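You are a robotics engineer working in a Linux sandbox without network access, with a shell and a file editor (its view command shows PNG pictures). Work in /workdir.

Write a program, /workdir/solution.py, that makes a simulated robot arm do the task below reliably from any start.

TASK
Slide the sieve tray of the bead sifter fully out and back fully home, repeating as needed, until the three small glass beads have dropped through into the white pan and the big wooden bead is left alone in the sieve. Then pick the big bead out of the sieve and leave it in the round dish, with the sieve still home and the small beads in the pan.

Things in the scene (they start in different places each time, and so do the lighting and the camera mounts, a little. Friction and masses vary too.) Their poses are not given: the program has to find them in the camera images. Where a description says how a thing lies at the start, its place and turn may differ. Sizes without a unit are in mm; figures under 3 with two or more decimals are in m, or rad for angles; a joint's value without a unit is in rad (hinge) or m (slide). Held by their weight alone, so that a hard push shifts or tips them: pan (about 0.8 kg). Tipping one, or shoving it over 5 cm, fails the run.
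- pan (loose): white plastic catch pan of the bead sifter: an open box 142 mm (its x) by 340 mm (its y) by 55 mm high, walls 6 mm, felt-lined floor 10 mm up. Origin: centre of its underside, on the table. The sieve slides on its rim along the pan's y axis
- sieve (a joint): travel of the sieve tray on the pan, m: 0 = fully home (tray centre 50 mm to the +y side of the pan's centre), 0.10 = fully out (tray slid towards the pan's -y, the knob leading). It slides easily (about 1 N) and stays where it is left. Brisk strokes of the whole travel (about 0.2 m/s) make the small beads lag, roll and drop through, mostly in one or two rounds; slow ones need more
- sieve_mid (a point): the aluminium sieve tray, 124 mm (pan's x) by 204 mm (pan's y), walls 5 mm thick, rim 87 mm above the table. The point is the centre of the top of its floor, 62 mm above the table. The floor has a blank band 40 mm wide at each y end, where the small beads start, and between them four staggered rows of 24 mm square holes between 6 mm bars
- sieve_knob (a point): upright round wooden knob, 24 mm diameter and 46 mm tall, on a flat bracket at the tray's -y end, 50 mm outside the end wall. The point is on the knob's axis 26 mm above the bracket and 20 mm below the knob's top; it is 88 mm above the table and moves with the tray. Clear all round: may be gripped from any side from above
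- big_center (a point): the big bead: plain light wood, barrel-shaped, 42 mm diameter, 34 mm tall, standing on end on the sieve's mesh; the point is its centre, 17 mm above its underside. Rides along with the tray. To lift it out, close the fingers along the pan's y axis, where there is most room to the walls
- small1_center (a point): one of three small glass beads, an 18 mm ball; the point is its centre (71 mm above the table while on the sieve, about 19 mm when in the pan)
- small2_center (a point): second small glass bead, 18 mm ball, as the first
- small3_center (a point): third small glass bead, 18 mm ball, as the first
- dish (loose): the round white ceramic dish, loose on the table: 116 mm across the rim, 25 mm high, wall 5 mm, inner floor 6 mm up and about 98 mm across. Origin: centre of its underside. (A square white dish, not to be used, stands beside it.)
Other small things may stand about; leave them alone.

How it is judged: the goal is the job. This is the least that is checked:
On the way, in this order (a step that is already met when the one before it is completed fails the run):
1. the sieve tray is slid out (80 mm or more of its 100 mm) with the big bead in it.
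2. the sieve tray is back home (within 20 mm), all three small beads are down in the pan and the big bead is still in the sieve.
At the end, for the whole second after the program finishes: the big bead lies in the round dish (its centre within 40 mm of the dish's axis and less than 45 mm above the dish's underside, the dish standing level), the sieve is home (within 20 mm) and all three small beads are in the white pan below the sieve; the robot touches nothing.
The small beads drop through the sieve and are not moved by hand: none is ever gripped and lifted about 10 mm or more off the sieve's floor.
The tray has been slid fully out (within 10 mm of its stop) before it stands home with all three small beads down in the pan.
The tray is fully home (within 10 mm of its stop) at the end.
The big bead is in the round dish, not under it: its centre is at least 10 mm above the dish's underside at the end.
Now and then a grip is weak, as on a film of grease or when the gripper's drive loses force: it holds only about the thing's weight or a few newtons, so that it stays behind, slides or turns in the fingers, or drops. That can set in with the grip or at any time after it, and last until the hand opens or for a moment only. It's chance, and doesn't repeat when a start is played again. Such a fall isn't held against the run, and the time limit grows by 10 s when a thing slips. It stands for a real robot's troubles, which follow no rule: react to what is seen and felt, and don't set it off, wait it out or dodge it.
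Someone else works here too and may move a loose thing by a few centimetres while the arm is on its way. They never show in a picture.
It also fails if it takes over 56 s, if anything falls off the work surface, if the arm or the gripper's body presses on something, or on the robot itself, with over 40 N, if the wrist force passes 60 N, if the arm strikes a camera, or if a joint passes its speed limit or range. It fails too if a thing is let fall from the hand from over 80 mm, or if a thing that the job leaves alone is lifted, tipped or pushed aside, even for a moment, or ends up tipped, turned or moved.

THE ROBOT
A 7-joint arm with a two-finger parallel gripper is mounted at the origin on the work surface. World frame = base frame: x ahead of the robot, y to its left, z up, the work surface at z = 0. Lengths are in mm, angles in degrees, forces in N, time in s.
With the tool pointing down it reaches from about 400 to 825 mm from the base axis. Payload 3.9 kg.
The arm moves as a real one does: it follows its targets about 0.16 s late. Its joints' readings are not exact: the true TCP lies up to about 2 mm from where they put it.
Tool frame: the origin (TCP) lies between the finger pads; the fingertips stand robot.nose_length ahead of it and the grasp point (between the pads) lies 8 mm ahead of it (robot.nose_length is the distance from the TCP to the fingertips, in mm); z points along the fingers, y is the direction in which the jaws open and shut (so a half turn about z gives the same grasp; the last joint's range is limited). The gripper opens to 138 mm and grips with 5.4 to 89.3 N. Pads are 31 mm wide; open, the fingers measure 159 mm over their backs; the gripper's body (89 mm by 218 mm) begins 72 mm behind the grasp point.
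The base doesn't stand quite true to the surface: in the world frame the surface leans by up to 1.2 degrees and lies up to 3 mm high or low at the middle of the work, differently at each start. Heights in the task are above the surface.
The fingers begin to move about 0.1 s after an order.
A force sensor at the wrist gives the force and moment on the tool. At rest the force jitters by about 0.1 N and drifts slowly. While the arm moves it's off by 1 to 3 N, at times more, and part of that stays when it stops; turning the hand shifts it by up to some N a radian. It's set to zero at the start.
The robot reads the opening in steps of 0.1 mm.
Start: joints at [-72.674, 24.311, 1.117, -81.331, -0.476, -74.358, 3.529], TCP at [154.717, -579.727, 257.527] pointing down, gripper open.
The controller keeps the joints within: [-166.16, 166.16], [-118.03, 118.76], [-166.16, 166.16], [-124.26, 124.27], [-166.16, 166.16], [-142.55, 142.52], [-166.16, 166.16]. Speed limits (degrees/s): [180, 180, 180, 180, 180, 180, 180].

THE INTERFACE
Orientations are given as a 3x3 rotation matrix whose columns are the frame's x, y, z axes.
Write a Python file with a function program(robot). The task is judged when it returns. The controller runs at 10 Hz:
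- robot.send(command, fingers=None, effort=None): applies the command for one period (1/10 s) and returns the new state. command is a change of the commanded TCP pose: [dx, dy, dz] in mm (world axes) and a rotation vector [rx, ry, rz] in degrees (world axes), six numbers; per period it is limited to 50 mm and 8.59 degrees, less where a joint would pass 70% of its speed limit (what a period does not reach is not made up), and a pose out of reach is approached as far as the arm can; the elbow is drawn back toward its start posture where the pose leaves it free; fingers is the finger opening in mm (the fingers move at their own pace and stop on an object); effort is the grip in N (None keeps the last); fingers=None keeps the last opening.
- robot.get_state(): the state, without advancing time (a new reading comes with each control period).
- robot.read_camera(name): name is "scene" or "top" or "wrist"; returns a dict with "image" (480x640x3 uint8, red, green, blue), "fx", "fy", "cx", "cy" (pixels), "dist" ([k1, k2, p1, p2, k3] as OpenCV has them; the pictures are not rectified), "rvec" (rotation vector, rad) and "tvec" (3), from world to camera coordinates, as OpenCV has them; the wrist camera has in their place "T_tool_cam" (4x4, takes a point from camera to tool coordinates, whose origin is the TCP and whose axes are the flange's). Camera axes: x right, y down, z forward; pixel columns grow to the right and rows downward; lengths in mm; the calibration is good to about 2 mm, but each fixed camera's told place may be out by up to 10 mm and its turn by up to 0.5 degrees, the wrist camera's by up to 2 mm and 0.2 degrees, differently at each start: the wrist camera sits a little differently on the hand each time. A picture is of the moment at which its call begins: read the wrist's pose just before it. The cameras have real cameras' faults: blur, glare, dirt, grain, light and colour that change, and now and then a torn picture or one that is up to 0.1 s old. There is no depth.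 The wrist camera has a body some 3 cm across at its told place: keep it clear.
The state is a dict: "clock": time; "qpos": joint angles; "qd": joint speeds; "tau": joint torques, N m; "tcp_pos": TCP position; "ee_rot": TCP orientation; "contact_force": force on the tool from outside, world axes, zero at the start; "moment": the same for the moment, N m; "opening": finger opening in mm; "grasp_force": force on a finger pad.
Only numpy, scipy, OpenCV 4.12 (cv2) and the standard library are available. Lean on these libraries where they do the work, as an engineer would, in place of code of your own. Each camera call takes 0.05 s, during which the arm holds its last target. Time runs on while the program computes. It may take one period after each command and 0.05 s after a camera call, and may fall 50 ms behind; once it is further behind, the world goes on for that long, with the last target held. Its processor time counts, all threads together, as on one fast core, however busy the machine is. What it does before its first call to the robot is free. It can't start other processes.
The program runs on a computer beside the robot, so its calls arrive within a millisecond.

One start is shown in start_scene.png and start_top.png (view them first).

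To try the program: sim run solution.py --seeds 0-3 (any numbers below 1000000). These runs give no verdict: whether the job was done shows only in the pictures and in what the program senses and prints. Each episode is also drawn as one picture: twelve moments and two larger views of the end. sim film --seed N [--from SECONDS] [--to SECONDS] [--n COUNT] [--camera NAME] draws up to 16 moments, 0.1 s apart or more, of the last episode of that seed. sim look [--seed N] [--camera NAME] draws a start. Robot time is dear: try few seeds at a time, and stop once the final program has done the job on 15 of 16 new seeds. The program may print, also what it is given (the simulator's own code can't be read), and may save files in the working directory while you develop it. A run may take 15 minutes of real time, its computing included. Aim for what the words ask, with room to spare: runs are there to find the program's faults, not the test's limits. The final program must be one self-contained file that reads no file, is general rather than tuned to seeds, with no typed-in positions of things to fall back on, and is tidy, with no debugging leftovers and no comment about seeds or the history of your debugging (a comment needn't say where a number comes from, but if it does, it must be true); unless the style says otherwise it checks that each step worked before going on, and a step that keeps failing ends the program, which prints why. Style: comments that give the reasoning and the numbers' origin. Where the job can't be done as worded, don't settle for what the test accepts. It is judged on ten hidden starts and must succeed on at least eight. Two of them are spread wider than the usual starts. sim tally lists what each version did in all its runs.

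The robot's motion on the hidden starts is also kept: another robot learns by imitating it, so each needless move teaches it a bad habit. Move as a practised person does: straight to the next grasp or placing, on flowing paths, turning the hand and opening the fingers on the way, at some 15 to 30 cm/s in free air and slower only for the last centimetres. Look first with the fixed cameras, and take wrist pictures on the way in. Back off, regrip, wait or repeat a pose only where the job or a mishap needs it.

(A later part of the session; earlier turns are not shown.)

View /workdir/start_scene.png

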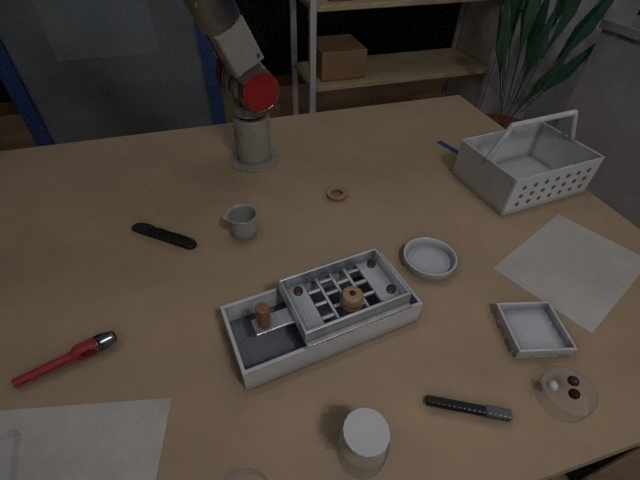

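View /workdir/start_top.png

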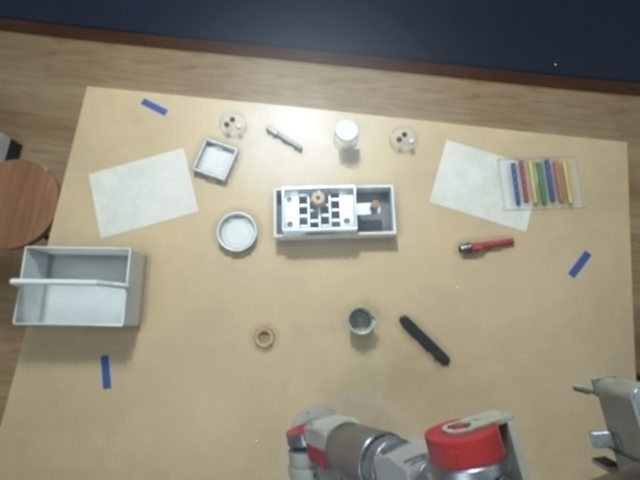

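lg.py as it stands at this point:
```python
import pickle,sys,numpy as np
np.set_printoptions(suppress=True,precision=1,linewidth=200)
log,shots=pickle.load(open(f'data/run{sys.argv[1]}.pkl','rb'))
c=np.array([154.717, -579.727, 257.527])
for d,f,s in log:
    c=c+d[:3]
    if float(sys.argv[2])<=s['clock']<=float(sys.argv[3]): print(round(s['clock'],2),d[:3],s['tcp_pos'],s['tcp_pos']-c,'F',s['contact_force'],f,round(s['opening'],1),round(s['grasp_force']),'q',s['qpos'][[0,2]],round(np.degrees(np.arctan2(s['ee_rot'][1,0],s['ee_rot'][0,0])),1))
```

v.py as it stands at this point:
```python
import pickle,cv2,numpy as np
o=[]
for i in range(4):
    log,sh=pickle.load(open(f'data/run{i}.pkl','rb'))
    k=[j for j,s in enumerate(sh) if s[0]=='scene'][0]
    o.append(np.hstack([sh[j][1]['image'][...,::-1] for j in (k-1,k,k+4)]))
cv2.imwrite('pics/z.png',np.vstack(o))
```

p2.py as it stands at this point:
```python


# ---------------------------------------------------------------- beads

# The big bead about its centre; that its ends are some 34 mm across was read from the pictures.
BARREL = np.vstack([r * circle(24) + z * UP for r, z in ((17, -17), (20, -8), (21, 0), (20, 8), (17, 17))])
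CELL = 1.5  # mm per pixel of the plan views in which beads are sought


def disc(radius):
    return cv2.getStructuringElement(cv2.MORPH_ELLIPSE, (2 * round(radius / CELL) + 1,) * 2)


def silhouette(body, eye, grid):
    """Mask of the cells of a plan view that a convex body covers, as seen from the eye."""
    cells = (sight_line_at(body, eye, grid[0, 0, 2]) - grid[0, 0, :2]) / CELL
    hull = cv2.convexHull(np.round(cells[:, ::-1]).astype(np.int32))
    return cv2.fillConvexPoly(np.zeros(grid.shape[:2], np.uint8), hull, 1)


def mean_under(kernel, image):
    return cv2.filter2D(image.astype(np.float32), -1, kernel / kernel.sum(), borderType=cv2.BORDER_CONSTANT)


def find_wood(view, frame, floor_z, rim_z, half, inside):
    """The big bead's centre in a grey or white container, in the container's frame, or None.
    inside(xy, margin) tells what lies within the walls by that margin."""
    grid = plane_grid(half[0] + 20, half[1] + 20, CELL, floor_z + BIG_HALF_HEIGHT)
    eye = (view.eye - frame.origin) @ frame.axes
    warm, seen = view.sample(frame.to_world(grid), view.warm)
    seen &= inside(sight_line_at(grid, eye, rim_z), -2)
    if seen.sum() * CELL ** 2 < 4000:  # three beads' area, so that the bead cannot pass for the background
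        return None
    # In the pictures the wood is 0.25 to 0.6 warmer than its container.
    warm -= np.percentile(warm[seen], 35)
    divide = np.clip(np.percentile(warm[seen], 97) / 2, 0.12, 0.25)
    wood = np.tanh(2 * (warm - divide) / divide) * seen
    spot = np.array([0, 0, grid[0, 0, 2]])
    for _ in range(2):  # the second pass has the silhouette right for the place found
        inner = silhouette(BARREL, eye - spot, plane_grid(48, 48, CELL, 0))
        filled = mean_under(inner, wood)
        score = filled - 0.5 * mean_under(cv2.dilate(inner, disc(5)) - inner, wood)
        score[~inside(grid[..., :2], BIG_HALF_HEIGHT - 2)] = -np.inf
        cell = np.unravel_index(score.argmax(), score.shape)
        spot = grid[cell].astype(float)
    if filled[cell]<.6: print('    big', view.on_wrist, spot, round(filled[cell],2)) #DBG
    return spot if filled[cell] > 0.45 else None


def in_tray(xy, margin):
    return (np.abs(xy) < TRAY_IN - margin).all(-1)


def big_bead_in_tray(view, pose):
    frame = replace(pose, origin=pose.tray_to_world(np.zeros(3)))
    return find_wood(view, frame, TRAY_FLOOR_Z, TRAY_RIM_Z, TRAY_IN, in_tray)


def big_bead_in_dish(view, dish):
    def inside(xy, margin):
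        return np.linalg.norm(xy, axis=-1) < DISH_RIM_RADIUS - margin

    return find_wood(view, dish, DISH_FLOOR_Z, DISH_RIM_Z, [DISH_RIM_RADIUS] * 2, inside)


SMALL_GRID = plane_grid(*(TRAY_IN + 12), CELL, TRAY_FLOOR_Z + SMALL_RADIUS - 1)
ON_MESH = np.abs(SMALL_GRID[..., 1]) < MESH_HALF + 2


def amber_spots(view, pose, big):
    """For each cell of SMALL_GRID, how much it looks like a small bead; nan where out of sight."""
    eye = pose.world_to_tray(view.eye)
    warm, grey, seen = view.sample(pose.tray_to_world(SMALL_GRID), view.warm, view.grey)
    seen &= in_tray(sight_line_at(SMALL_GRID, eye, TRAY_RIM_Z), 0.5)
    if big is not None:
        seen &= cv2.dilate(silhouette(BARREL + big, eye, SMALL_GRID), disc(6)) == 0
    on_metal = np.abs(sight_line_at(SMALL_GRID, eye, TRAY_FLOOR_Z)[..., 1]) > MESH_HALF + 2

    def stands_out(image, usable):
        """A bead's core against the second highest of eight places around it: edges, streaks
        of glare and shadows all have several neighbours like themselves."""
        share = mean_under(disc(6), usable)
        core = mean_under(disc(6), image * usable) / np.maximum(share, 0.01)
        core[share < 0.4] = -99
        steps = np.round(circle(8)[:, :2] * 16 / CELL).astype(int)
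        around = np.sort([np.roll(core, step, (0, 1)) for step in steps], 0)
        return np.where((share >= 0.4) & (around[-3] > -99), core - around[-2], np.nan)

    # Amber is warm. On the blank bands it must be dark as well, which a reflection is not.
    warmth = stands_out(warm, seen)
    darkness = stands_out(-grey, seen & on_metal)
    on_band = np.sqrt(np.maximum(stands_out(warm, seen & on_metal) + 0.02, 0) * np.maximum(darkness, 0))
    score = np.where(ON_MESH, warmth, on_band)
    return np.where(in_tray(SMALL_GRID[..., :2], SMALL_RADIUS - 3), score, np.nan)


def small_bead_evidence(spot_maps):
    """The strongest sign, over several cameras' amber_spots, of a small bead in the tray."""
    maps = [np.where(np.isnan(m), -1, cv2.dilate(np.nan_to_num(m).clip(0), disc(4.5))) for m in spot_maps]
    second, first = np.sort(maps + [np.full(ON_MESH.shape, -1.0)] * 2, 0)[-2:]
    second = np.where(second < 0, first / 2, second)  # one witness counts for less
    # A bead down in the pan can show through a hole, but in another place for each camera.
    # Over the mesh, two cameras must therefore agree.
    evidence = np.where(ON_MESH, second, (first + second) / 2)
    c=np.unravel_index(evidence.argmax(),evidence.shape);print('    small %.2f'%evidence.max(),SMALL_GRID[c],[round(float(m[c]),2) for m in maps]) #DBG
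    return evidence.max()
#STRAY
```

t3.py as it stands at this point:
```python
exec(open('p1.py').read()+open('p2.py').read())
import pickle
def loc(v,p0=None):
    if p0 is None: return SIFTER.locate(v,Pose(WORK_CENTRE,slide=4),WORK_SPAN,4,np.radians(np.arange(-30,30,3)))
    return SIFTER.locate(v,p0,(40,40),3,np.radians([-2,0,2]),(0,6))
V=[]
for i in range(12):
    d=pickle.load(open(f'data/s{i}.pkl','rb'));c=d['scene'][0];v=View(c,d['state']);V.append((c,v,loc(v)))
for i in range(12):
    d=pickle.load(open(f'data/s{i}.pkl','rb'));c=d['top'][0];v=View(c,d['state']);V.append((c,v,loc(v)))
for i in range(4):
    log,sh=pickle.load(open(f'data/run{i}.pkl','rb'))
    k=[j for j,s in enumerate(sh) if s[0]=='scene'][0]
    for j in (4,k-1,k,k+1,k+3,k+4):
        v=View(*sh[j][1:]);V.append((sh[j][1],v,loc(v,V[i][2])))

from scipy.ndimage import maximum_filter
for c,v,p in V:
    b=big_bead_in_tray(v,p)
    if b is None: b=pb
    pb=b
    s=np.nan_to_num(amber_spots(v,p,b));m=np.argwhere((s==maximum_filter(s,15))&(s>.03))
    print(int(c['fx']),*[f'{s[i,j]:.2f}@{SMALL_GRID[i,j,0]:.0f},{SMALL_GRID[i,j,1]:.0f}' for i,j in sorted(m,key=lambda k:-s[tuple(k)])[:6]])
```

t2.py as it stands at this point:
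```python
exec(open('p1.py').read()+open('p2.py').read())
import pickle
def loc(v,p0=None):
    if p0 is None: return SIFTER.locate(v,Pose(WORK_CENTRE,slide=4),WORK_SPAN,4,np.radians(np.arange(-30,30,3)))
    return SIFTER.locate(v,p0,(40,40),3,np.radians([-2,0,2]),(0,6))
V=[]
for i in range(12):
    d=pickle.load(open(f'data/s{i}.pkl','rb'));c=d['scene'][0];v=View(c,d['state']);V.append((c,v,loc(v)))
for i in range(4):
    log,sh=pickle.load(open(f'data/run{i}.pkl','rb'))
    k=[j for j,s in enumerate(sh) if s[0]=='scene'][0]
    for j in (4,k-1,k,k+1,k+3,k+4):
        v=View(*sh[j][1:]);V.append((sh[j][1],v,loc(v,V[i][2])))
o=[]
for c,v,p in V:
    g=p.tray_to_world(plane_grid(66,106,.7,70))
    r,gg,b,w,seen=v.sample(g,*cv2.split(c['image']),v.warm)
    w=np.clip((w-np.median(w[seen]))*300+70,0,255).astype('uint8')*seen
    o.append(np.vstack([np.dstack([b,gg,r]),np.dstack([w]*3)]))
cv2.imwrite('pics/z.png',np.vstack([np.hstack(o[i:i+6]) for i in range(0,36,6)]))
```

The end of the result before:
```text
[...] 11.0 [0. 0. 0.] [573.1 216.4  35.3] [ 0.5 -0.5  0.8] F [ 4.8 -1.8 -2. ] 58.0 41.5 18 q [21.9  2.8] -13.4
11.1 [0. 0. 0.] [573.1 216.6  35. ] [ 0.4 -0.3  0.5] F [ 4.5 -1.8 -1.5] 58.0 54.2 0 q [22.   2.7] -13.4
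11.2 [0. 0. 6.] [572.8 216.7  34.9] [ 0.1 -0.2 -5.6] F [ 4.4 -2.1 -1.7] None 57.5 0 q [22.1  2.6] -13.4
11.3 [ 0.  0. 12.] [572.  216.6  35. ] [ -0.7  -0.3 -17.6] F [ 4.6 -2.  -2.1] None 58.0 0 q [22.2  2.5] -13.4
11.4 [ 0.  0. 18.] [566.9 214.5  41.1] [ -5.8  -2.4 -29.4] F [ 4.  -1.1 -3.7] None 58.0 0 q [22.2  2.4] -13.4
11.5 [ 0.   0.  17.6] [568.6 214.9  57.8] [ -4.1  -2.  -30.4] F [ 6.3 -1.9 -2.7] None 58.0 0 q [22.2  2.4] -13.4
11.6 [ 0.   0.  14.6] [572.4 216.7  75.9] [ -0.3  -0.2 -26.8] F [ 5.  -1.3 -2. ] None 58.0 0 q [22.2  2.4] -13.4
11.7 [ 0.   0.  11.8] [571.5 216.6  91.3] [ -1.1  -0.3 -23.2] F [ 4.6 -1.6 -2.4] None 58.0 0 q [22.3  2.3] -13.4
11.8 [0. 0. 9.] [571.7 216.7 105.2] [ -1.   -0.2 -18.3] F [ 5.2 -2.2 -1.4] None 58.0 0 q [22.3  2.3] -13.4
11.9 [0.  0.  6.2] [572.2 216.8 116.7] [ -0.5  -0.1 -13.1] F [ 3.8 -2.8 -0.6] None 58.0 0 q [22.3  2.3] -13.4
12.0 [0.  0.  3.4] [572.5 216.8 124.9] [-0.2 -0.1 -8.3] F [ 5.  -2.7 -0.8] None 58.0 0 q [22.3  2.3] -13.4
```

```bash
cd /workdir; cat > v.py <<'E'
import pickle,cv2,numpy as np,sys
exec(open('p1.py').read())
log,sh=pickle.load(open(f'data/run{sys.argv[1]}.pkl','rb'))
p0=SIFTER.locate(View(*sh[0][1:]),Pose(WORK_CENTRE,slide=4),WORK_SPAN,4,np.radians(np.arange(-45,45,3)))
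o=[]
for n,c,s in sh:
    v=View(c,s);p=SIFTER.locate(v,p0,(60,60),3,np.radians([-6,-4,-2,0,2,4,6]),(0,6))
    if p.support<.5: continue
    r,g,b,seen=v.sample(p.tray_to_world(plane_grid(66,106,.7,70)),*cv2.split(c['image']))
    im=np.dstack([b,g,r]);im[cv2.Canny(seen.astype('u1')*255,50,100)>0]=(0,255,0)
    cv2.putText(im,f"{n} {s['clock']:.1f}",(3,185),0,.5,(0,0,255));o.append(im)
o+=[o[0]*0]*(-len(o)%6)
cv2.imwrite('pics/z.png',np.vstack([np.hstack(o[i:i+6]) for i in range(0,len(o),6)]))
E
python3 v.py 2; cp pics/z.png pics/z2.png; python3 v.py 5; sim film --seed 5 --from 3.6 --to 5.2 --n 16 --camera wrist
```

View /workdir/pics/z.png

View /workdir/pics/z2.png

```text
picture: /workdir/pics/part_0_5.png
```

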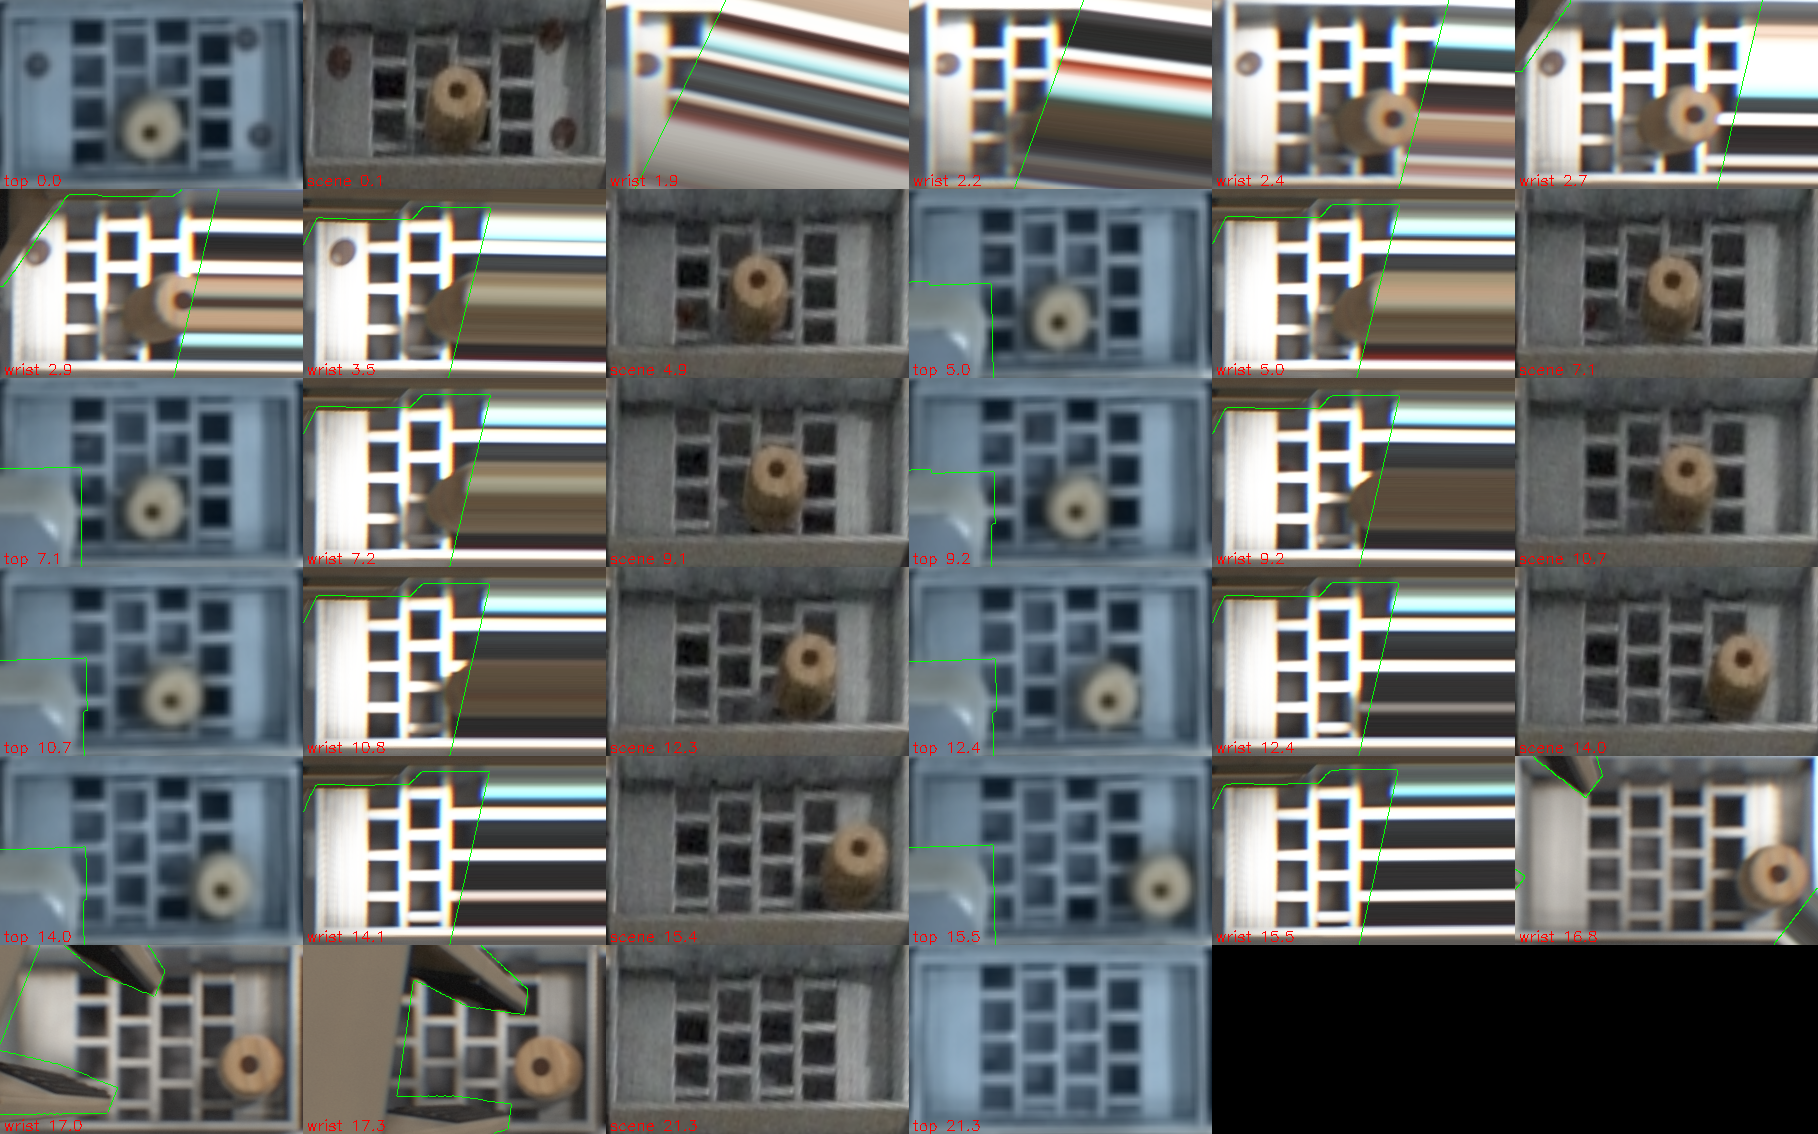

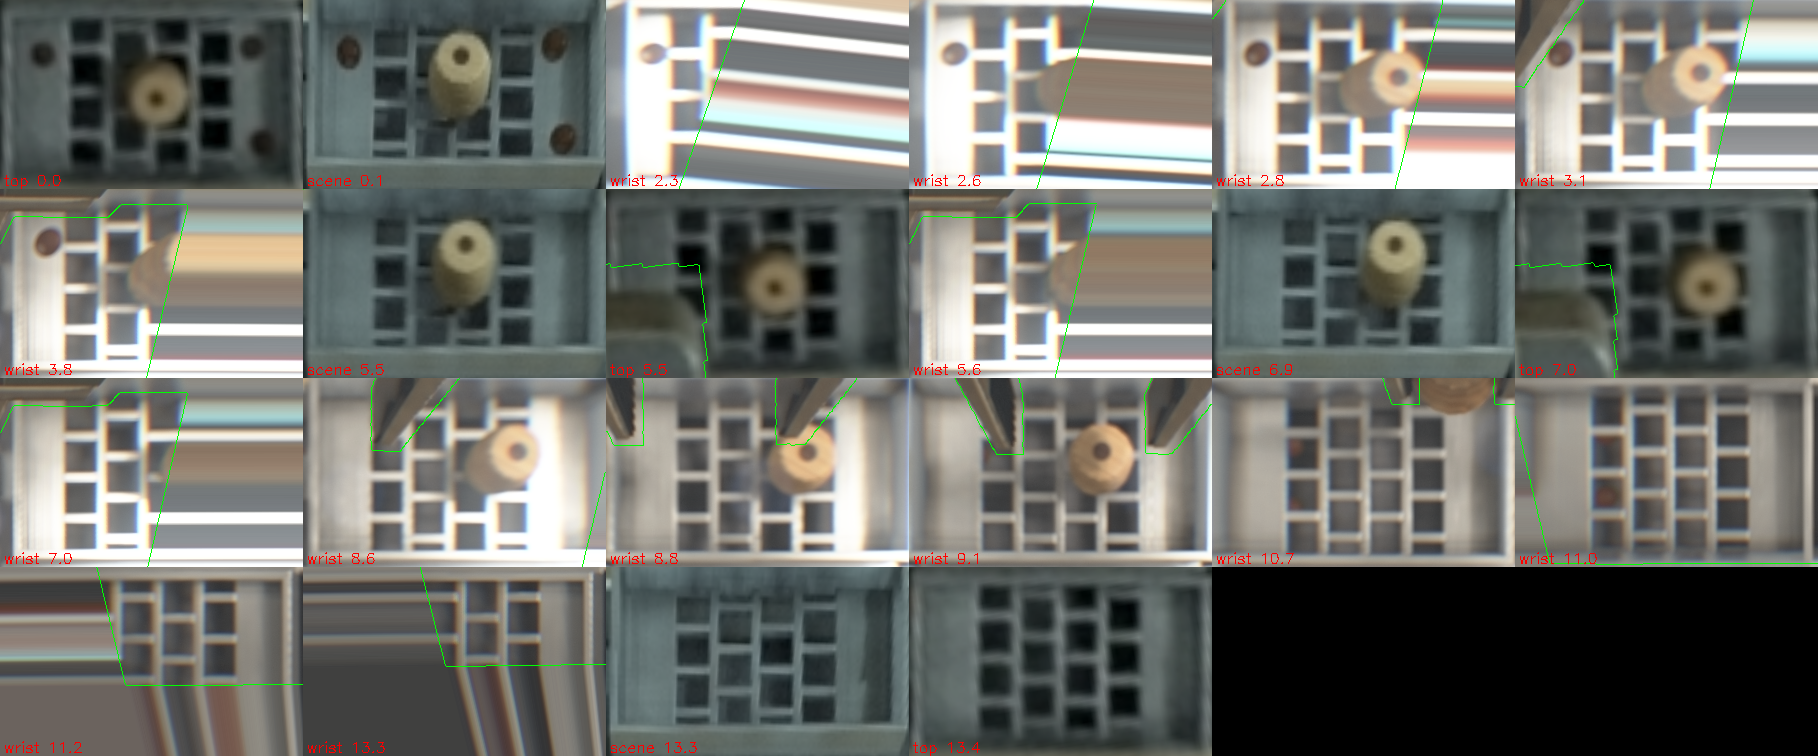

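```bash
cd /workdir; python3 - <<'E'
s=open('p2.py').read()
a=s.index("SMALL_GRID = ");b=s.index("def small_bead_evidence")
s=s[:a]+'''def rings(centres, eye, radii, count):
    """Points on circles that face the eye, around each centre: [radius][..., count, xyz]."""
    sight = eye - centres
    right = np.cross(sight, [0, 1, 0])
    up = np.cross(sight, right)
    basis = np.stack([axis / np.linalg.norm(axis, axis=-1, keepdims=True) for axis in (right, up)], -2)
    spokes = (circle(count)[:, :2] @ basis).astype(np.float32)
    return [centres[..., None, :] + radius * spokes for radius in radii]


def lower_quartile(values, usable, least):
    """Over the last axis, of the usable values; nan where there are fewer than `least`.
    (np.nanpercentile loops in Python and would take a second.)"""
    count = usable.sum(-1, keepdims=True)
    quartile = np.take_along_axis(np.sort(np.where(usable, values, np.inf)), count // 4, -1)
    return np.where(count >= least, quartile, np.nan)[..., 0]


SMALL_GRID = plane_grid(*(TRAY_IN - SMALL_RADIUS + 1), 2.5, TRAY_FLOOR_Z + SMALL_RADIUS)
ON_MESH = np.abs(SMALL_GRID[..., 1]) < MESH_HALF


def amber_spots(view, pose, big):
    """For each place in SMALL_GRID, how much it looks like a small bead; nan where out of sight.
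    A bead differs from its surroundings in at least three quarters of all directions, which
    the edges of walls, shadows and streaks of glare do not."""
    eye = pose.world_to_tray(view.eye)
    plan = plane_grid(*(TRAY_IN + 12), 1.0, TRAY_FLOOR_Z + SMALL_RADIUS)
    warm, grey, seen = view.sample(pose.tray_to_world(plan), view.warm, view.grey)
    seen &= in_tray(sight_line_at(plan, eye, TRAY_RIM_Z), 0.5)
    if big is not None:
        seen &= silhouette(1.25 * BARREL + big, eye, plan) == 0  # its colour bleeds some 5 mm
    on_band = seen & (np.abs(sight_line_at(plan, eye, TRAY_FLOOR_Z)[..., 1]) > MESH_HALF + 1)
    layers = np.dstack([warm, grey, seen, on_band]).astype(np.float32)

    def read(points):
        cells = (sight_line_at(points, eye.astype(np.float32), plan[0, 0, 2]) - plan[0, 0, :2]).reshape(len(points), -1, 2)
        values = cv2.remap(layers, cells[..., 1], cells[..., 0], cv2.INTER_NEAREST)
        return np.moveaxis(values.reshape(*points.shape[:-1], 4), -1, 0)

    # Colour is more blurred than brightness, so it is compared across a wider gap.
    core, inner, outer, far = map(read, rings(SMALL_GRID, eye, (3, 6, 12, 14), 12))
    warmth = lower_quartile(core[0] - far[0], core[2] * far[2] > 0, 6)
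    darkness = lower_quartile(outer[1] - inner[1], inner[2] * outer[3] > 0, 6)
    # On the blank bands, amber is dark as well as warm, even when glare has all but bleached it.
    return np.where(ON_MESH, warmth, np.sqrt(np.maximum(warmth + 0.02, 0) * np.maximum(darkness, 0)))


'''+s[b:]
s=s.replace("grid[0, 0, :2]) / CELL","grid[0, 0, :2]) / (grid[1, 0, 0] - grid[0, 0, 0])").replace("disc(4.5)","np.ones((5, 5))")
open('p2.py','w').write(s)
E
cat > ev.py <<'E'
exec(''.join(l for l in (open('p1.py').read()+open('p2.py').read()).splitlines(True) if '#DBG' not in l))
import pickle,sys,time
from scipy.ndimage import maximum_filter
def peaks(s,n):
    s=np.nan_to_num(s);m=np.argwhere((s==maximum_filter(s,11))&(s>.02))
    return ' '.join(f'{s[i,j]:.2f}@{SMALL_GRID[i,j,0]:.0f},{SMALL_GRID[i,j,1]:.0f}' for i,j in sorted(m,key=lambda k:-s[tuple(k)])[:n])
G=lambda v:SIFTER.locate(v,Pose(WORK_CENTRE,slide=4),WORK_SPAN,4,np.radians(np.arange(-30,30,3)))
if sys.argv[1]=='s':
  for i in range(12):
    d=pickle.load(open(f'data/s{i}.pkl','rb'))
    for n in('scene','top'):
        v=View(d[n][0],d['state']);p=G(v);s=amber_spots(v,p,big_bead_in_tray(v,p));print(i,n,peaks(s*~ON_MESH,4),'|',peaks(s*ON_MESH,1))
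for i in sys.argv[2:]:
    log,sh=pickle.load(open(f'data/run{i}.pkl','rb'));p0=G(View(*sh[0][1:]))
    for n,c,st in sh:
        v=View(c,st);p=SIFTER.locate(v,p0,(60,60),3,np.radians([-4,-2,0,2,4]),(0,6))
        if p.support<.5: continue
        b=big_bead_in_tray(v,p);pb=b=pb if b is None else b
        t=time.time();s=amber_spots(v,p,b);t=time.time()-t;print(i,n,round(st['clock'],1),peaks(s*~ON_MESH,3),'|',peaks(s*ON_MESH,1))
print(t)
E
OPENBLAS_NUM_THREADS=1 python3 ev.py s 0 1 2 3 4 5
```

```text
0 scene 0.37@-42,-68 0.22@40,82 0.21@-32,80 | 0.04@10,-30
0 top 0.15@-42,-65 0.10@40,88 0.06@-30,78 0.03@50,-88 | 0.08@-12,-2
1 scene 0.28@5,-80 0.18@38,62 0.14@-40,75 0.04@-48,-68 | 0.10@5,22
1 top 0.17@38,62 0.16@-40,78 0.06@0,-78 0.02@-45,-90 | 0.17@15,-10
2 scene 0.45@32,75 0.43@-28,-75 0.43@-35,70 0.02@0,85 | 0.05@20,-12
2 top 0.27@35,78 0.22@-28,-75 0.20@-32,70 | 0.23@15,-12
3 scene 0.43@32,-75 0.39@38,62 0.36@-40,68 0.10@20,88 | 0.15@8,40
3 top 0.19@40,60 0.15@35,-78 0.11@-38,68 0.02@-15,-90 | 0.18@38,12
4 scene 0.40@45,78 0.36@-40,80 0.32@-2,-75 | 0.05@-28,42
4 top 0.22@45,75 0.22@-38,80 0.22@0,-72 0.03@-45,-85 | 0.08@42,22
5 scene 0.37@-42,68 0.31@28,78 0.28@-20,-80 0.05@-45,-75 | 0.06@-5,-40
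5 top 0.04@32,85 0.04@-42,58 0.02@-12,-88 | 0.11@-32,-35
6 scene 0.25@40,72 0.22@30,-78 0.20@-35,82 0.03@-48,-68 | 0.05@-28,-2
6 top 0.25@42,72 0.24@-32,80 0.23@30,-78 0.04@-45,-88 | 0.20@2,-5
7 scene 0.38@-20,-80 0.30@40,72 0.29@-32,65 0.03@5,88 | 0.06@20,38
7 top 0.17@42,72 0.15@-18,-80 0.14@-30,62 0.03@-5,88 | 0.22@25,-12
8 scene 0.42@-42,78 0.41@25,80 0.36@-20,-72 0.02@-10,85 | 0.06@28,-32
8 top 0.18@-38,78 0.18@30,78 0.15@-20,-75 | 0.18@38,20
9 scene 0.47@28,75 0.41@-38,-80 0.33@-30,80 0.05@-48,60 | 0.02@42,-32
9 top 0.21@-35,-82 0.20@-30,80 0.19@30,75 0.03@50,-90 | 0.15@35,25
10 scene 0.38@-12,-75 0.38@38,80 0.35@-45,75 0.05@-42,-68 | 0.07@2,-25
10 top 0.19@-42,75 0.18@38,80 0.16@-12,-72 0.03@-2,90 | 0.21@2,-10
11 scene 0.42@0,-75 0.33@-30,65 0.23@42,72 0.04@-42,-75 | 0.10@-28,55
11 top 0.14@-30,62 0.14@45,72 0.13@2,-75 0.03@-42,-88 | 0.07@0,22
0 top 0.0 0.15@-42,-65 0.09@40,88 0.07@-28,78 | 0.08@-12,-2
0 wrist 1.9 0.21@-42,-65 | 0.19@-42,-55
0 wrist 2.2 0.15@-45,-62 | 0.07@-40,-2
0 wrist 2.4 0.16@-45,-60 0.02@-50,-88 | 0.10@45,0
0 wrist 2.7  | 0.12@-25,28
0 wrist 2.9  | 0.07@-38,0
0 wrist 3.6  | 0.10@-40,2
0 wrist 5.3  | 0.11@-40,2
0 scene 5.3 0.06@-45,-70 0.06@-45,68 0.03@32,-70 | 0.05@22,-28
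0 top 5.4 0.03@-45,88 0.03@50,90 0.02@-42,-62 | 0.09@-12,-8
0 wrist 6.1  | 0.08@40,0
0 wrist 6.4 0.08@-48,-88 0.04@-50,90 0.04@12,88 | 0.07@-25,-28
0 wrist 6.6 0.09@-48,-72 0.05@38,90 | 0.05@-10,35
0 wrist 6.9 0.09@-45,-85 0.08@48,-90 0.06@48,88 | 0.05@32,-30
0 wrist 7.1 0.06@48,90 0.06@48,-90 0.04@8,90 | 0.04@45,-2
0 scene 12.0 0.07@-45,-72 0.06@-45,58 0.04@-45,80 | 0.07@5,50
0 top 12.1 0.03@50,-88 0.03@-45,88 0.03@-42,-88 | 0.07@0,-38
1 top 0.0 0.17@38,62 0.17@-40,78 0.06@0,-78 | 0.16@15,-10
1 wrist 2.5 0.45@5,-80 | 0.07@-30,-32
1 wrist 2.7 0.43@2,-80 0.05@-50,-80 0.04@48,-88 | 0.21@-48,-52
1 wrist 3.0 0.39@2,-80 0.08@-50,-82 | 0.24@-12,-55
1 wrist 3.2 0.32@5,-80 0.03@45,-85 | 0.26@45,2
1 wrist 3.5 0.15@5,-82 0.04@40,-90 | 0.18@45,-55
1 wrist 4.2 0.12@5,-90 0.03@40,-90 | 0.17@45,-55
1 wrist 5.9 0.03@40,-90 | 0.18@45,-55
1 scene 6.0  | 0.16@5,20
1 top 6.0  | 0.18@-30,-10
1 wrist 7.0 0.11@8,80 0.09@-48,-85 0.08@-12,85 | 0.24@18,-52
1 wrist 7.2 0.12@48,85 0.07@-45,-68 0.07@-45,-88 | 0.15@32,40
1 wrist 7.5 0.12@48,88 0.04@48,-90 0.03@-22,-90 | 0.16@30,45
1 wrist 7.7 0.11@48,85 0.08@-45,-88 0.07@20,88 | 0.14@28,48
1 wrist 8.0 0.10@48,85 0.09@-45,-88 0.07@30,88 | 0.16@28,42
1 wrist 9.7 0.09@45,88 0.07@18,88 0.07@-45,-85 | 0.25@-5,-48
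1 wrist 10.0 0.08@-45,-62 0.07@-45,-85 0.06@25,90 | 0.31@-5,-40
1 wrist 10.2 0.07@-45,-68 0.02@15,60 0.02@40,90 | 0.16@-2,-30
1 wrist 10.5 0.03@22,88 | 0.08@-8,32
1 wrist 12.4 0.03@22,88 0.03@38,88 | 0.13@-25,0
1 scene 12.5 0.03@-48,-68 | 0.12@-30,55
1 top 12.5  | 0.17@-18,52
2 top 0.0 0.26@35,78 0.23@-28,-75 0.19@-32,70 | 0.24@18,15
2 scene 0.1 0.45@32,75 0.44@-35,70 0.43@-28,-75 | 0.05@20,-12
2 wrist 2.3 0.15@-28,-80 | 0.10@-5,-30
2 wrist 2.6 0.20@-28,-78 | 0.10@-45,-2
2 wrist 2.8 0.34@-28,-75 0.05@38,-90 0.03@5,-90 | 0.10@32,30
2 wrist 3.1 0.33@-28,-75 0.03@40,-90 0.03@5,-88 | 0.09@-40,-5
2 wrist 3.8 0.37@-28,-72 0.05@40,-90 0.04@10,-90 | 0.11@18,-28
2 scene 5.5 0.06@-40,85 0.04@32,88 0.04@-45,62 | 0.06@18,-12
2 top 5.5 0.02@30,90 0.02@-40,-90 0.02@-50,-70 | 0.29@-2,35
2 wrist 5.6 0.05@38,-90 0.04@10,-90 0.04@-8,-90 | 0.08@-42,-2
2 scene 6.9 0.08@-38,85 0.05@30,88 0.04@-45,62 | 0.05@18,-2
2 top 7.0 0.04@0,58 0.04@-42,88 | 0.27@22,42
2 wrist 7.0 0.05@38,-90 0.04@8,-90 0.04@-8,-90 | 0.10@-38,-2
2 wrist 8.6 0.04@-50,75 0.03@-48,-78 0.03@48,82 | 0.07@-40,32
2 wrist 8.8 0.06@48,80 0.06@-48,75 0.04@-50,-68 | 0.05@48,0
2 wrist 9.1 0.06@-15,88 0.06@48,82 0.04@18,88 | 0.06@-12,-50
2 wrist 10.7 0.10@-48,68 0.04@-25,-88 0.04@-48,-88 | 0.27@-18,-45
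2 wrist 11.0 0.05@-25,-90 0.04@48,90 0.03@-45,85 | 0.27@15,-40
2 wrist 11.2 0.03@2,90 0.02@-30,88 | 0.12@-38,-30
2 wrist 13.3 0.02@-15,90 | 0.08@-38,0
2 scene 13.3 0.06@35,82 0.05@-40,85 0.04@0,85 | 0.04@-32,2
2 top 13.4 0.02@-45,80 0.02@10,90 0.02@50,-65 | 0.04@25,22
3 top 0.0 0.19@42,60 0.15@35,-78 0.11@-38,68 | 0.18@35,-12
3 scene 0.1 0.43@32,-75 0.40@38,62 0.36@-40,68 | 0.15@8,40
3 wrist 2.3 0.26@35,-78 | 0.11@8,-55
3 wrist 2.6 0.27@35,-75 | 0.12@25,-30
3 wrist 2.8 0.30@35,-78 0.03@-50,-85 0.02@-50,-70 | 0.11@40,0
3 wrist 3.1 0.29@35,-78 0.04@-48,-60 0.03@-8,-60 | 0.08@38,2
3 wrist 3.8 0.32@32,-75 0.03@-2,-90 0.02@-8,-62 | 0.07@40,-30
3 scene 5.3 0.20@35,85 0.13@-42,85 0.09@-22,88 | 0.15@8,40
3 top 5.3 0.03@50,80 0.03@2,58 0.02@20,58 | 0.17@38,10
3 wrist 5.4 0.02@2,-90 | 0.06@-38,2
3 wrist 6.2 0.05@50,-80 0.04@-50,62 | 0.06@15,-32
3 wrist 6.5 0.09@20,82 0.08@-42,82 0.06@50,-82 | 0.08@25,-52
3 wrist 6.7 0.08@10,82 0.07@48,85 0.07@-28,82 | 0.11@-2,-52
3 wrist 7.2 0.08@18,82 0.08@-40,80 0.07@50,-85 | 0.12@-2,-52
3 wrist 7.4 0.09@-42,82 0.08@-12,82 0.08@12,82 | 0.11@25,-52
3 wrist 7.7 0.08@-50,82 0.08@8,80 0.05@-25,80 | 0.08@38,2
3 wrist 7.9 0.05@-50,68 0.02@-8,-60 0.02@48,-70 | 0.06@15,-32
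3 wrist 8.7 0.02@-2,-62 0.02@12,-90 0.02@-5,-90 | 0.06@-38,2
3 scene 10.1 0.19@35,85 0.13@-42,85 0.08@5,90 | 0.13@35,38
3 top 10.2 0.02@50,88 0.02@-5,58 | 0.17@38,10
3 wrist 10.2 0.02@-2,-62 0.02@10,-90 | 0.07@-38,0
3 wrist 11.1 0.05@-50,68 0.04@50,-80 0.02@2,-60 | 0.06@45,0
3 wrist 11.3 0.08@-42,82 0.08@20,82 0.07@-2,82 | 0.10@25,-52
3 wrist 11.6 0.09@12,82 0.07@-18,82 0.06@42,85 | 0.11@-5,-52
3 wrist 11.8 0.07@10,85 0.07@48,85 0.05@50,-85 | 0.12@40,-40
3 wrist 14.0 0.04@50,75 0.04@-45,88 0.03@-22,88 | 0.07@40,32
3 scene 16.9 0.20@35,85 0.12@-42,85 0.09@-12,82 | 0.08@-20,42
3 top 16.9 0.03@-45,-90 0.02@-5,58 0.02@45,80 | 0.06@2,-40
4 top 0.0 0.23@45,75 0.21@0,-72 0.21@-38,80 | 0.08@45,-20
4 scene 0.1 0.40@45,78 0.35@-40,80 0.31@-2,-75 | 0.05@-28,45
4 wrist 2.1 0.36@-2,-75 0.03@-45,-85 | 0.06@-22,-55
4 wrist 2.4 0.38@-2,-75 0.04@-45,-88 | 0.11@45,-28
4 wrist 2.6 0.36@-2,-72 0.08@-48,-88 | 0.09@-8,0
4 wrist 2.9 0.35@-2,-75 0.06@-50,68 | 0.10@-25,28
4 wrist 3.1 0.39@-2,-72 0.02@-38,-68 | 0.11@-25,28
4 wrist 3.8 0.41@-2,-70 0.04@-48,-75 | 0.10@32,-32
4 scene 5.8 0.04@-50,65 0.03@-45,88 0.02@38,88 | 0.07@15,-45
4 top 5.8 0.06@-42,-90 0.04@-42,-65 0.03@-40,88 | 0.07@-2,-8
4 wrist 5.9 0.03@-5,-60 0.02@-45,-72 0.02@15,-90 | 0.09@28,-30
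4 wrist 7.0 0.07@-48,-88 0.06@-48,58 0.06@-45,80 | 0.09@-22,30
4 wrist 7.2 0.07@-42,85 0.05@-12,85 0.05@48,88 | 0.25@-5,-52
4 wrist 7.5 0.07@45,-90 0.05@42,90 0.05@8,90 | 0.15@-8,-40
4 wrist 9.6 0.05@-50,65 0.05@-48,90 0.04@-50,-58 | 0.23@45,-32
4 wrist 9.8 0.05@-45,90 0.03@25,62 0.02@0,62 | 0.09@-20,30
4 scene 12.2 0.03@-48,90 0.03@-50,60 0.03@48,80 | 0.05@12,-45
4 top 12.2 0.05@-40,-90 0.04@-42,85 0.03@-40,-68 | 0.04@-45,-50
5 top 0.0 0.03@-40,58 0.03@35,85 | 0.11@-32,-35
5 scene 0.1 0.36@-42,68 0.33@28,78 0.31@-20,-80 | 0.08@0,-42
5 wrist 1.9 0.30@-20,-82 | 0.10@-20,-55
5 wrist 2.2 0.31@-20,-82 0.03@10,-88 | 0.21@-38,2
5 wrist 2.4 0.30@-20,-82 0.10@-50,-88 0.03@22,-90 | 0.17@-28,30
5 wrist 2.7 0.30@-22,-80 0.08@-50,-60 0.03@45,-82 | 0.17@-25,30
5 wrist 2.9 0.30@-20,-80 | 0.17@-28,32
5 wrist 3.5 0.33@-20,-80 0.03@10,-90 | 0.15@-12,-2
5 scene 4.9 0.06@-38,88 0.06@-42,70 0.05@-45,-72 | 0.35@22,-50
5 top 5.0 0.03@-45,-88 | 0.17@28,-48
5 wrist 5.0 0.04@-45,-75 0.03@2,-90 0.02@-20,-85 | 0.11@-25,-30
5 scene 7.1 0.08@-45,60 0.07@-40,-88 0.07@30,88 | 0.17@22,-52
5 top 7.1  | 0.18@28,-48
5 wrist 7.2 0.03@2,-90 | 0.13@-22,-30
5 scene 9.1 0.08@-45,-78 0.08@-42,85 0.06@35,85 | 0.08@-25,-12
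5 top 9.2 0.02@-45,-88 | 0.26@12,40
5 wrist 9.2 0.03@0,-90 | 0.16@-5,-55
5 scene 10.7 0.08@-45,-85 0.07@30,88 0.05@-40,62 | 0.09@10,-15
5 top 10.7  | 0.19@15,40
5 wrist 10.8 0.03@0,-90 0.02@40,-90 | 0.16@-12,0
5 scene 12.3 0.04@-42,-68 0.04@-38,82 0.04@-10,88 | 0.07@-2,-38
5 top 12.4 0.03@12,60 | 0.11@-32,-35
5 wrist 12.4 0.04@0,-90 0.03@40,-90 | 0.20@-12,0
5 scene 14.0 0.07@-42,-65 0.06@-45,60 0.05@-38,82 | 0.06@-2,18
5 top 14.0  | 0.11@30,22
5 wrist 14.1 0.04@2,-90 0.03@40,-90 0.03@-45,-75 | 0.20@-12,0
5 scene 15.4 0.08@-42,90 0.06@-42,58 0.04@-35,-65 | 0.07@-10,15
5 top 15.5 0.05@0,82 | 0.11@-32,-35
5 wrist 15.5 0.04@-8,-90 0.03@40,-90 | 0.19@-12,0
5 wrist 16.8 0.09@-50,68 0.09@-10,85 0.09@-50,-75 | 0.10@-25,35
5 wrist 17.0 0.07@-50,-70 0.07@-50,60 0.04@5,-90 | 0.06@-35,-32
5 wrist 17.3 0.07@-45,88 0.06@-50,68 0.05@-22,88 | 0.07@-22,0
5 scene 21.3 0.08@-42,-80 0.05@-45,75 0.04@-40,90 | 0.05@12,-52
5 top 21.3 0.02@-45,-88 | 0.10@12,35
0.009007453918457031
```

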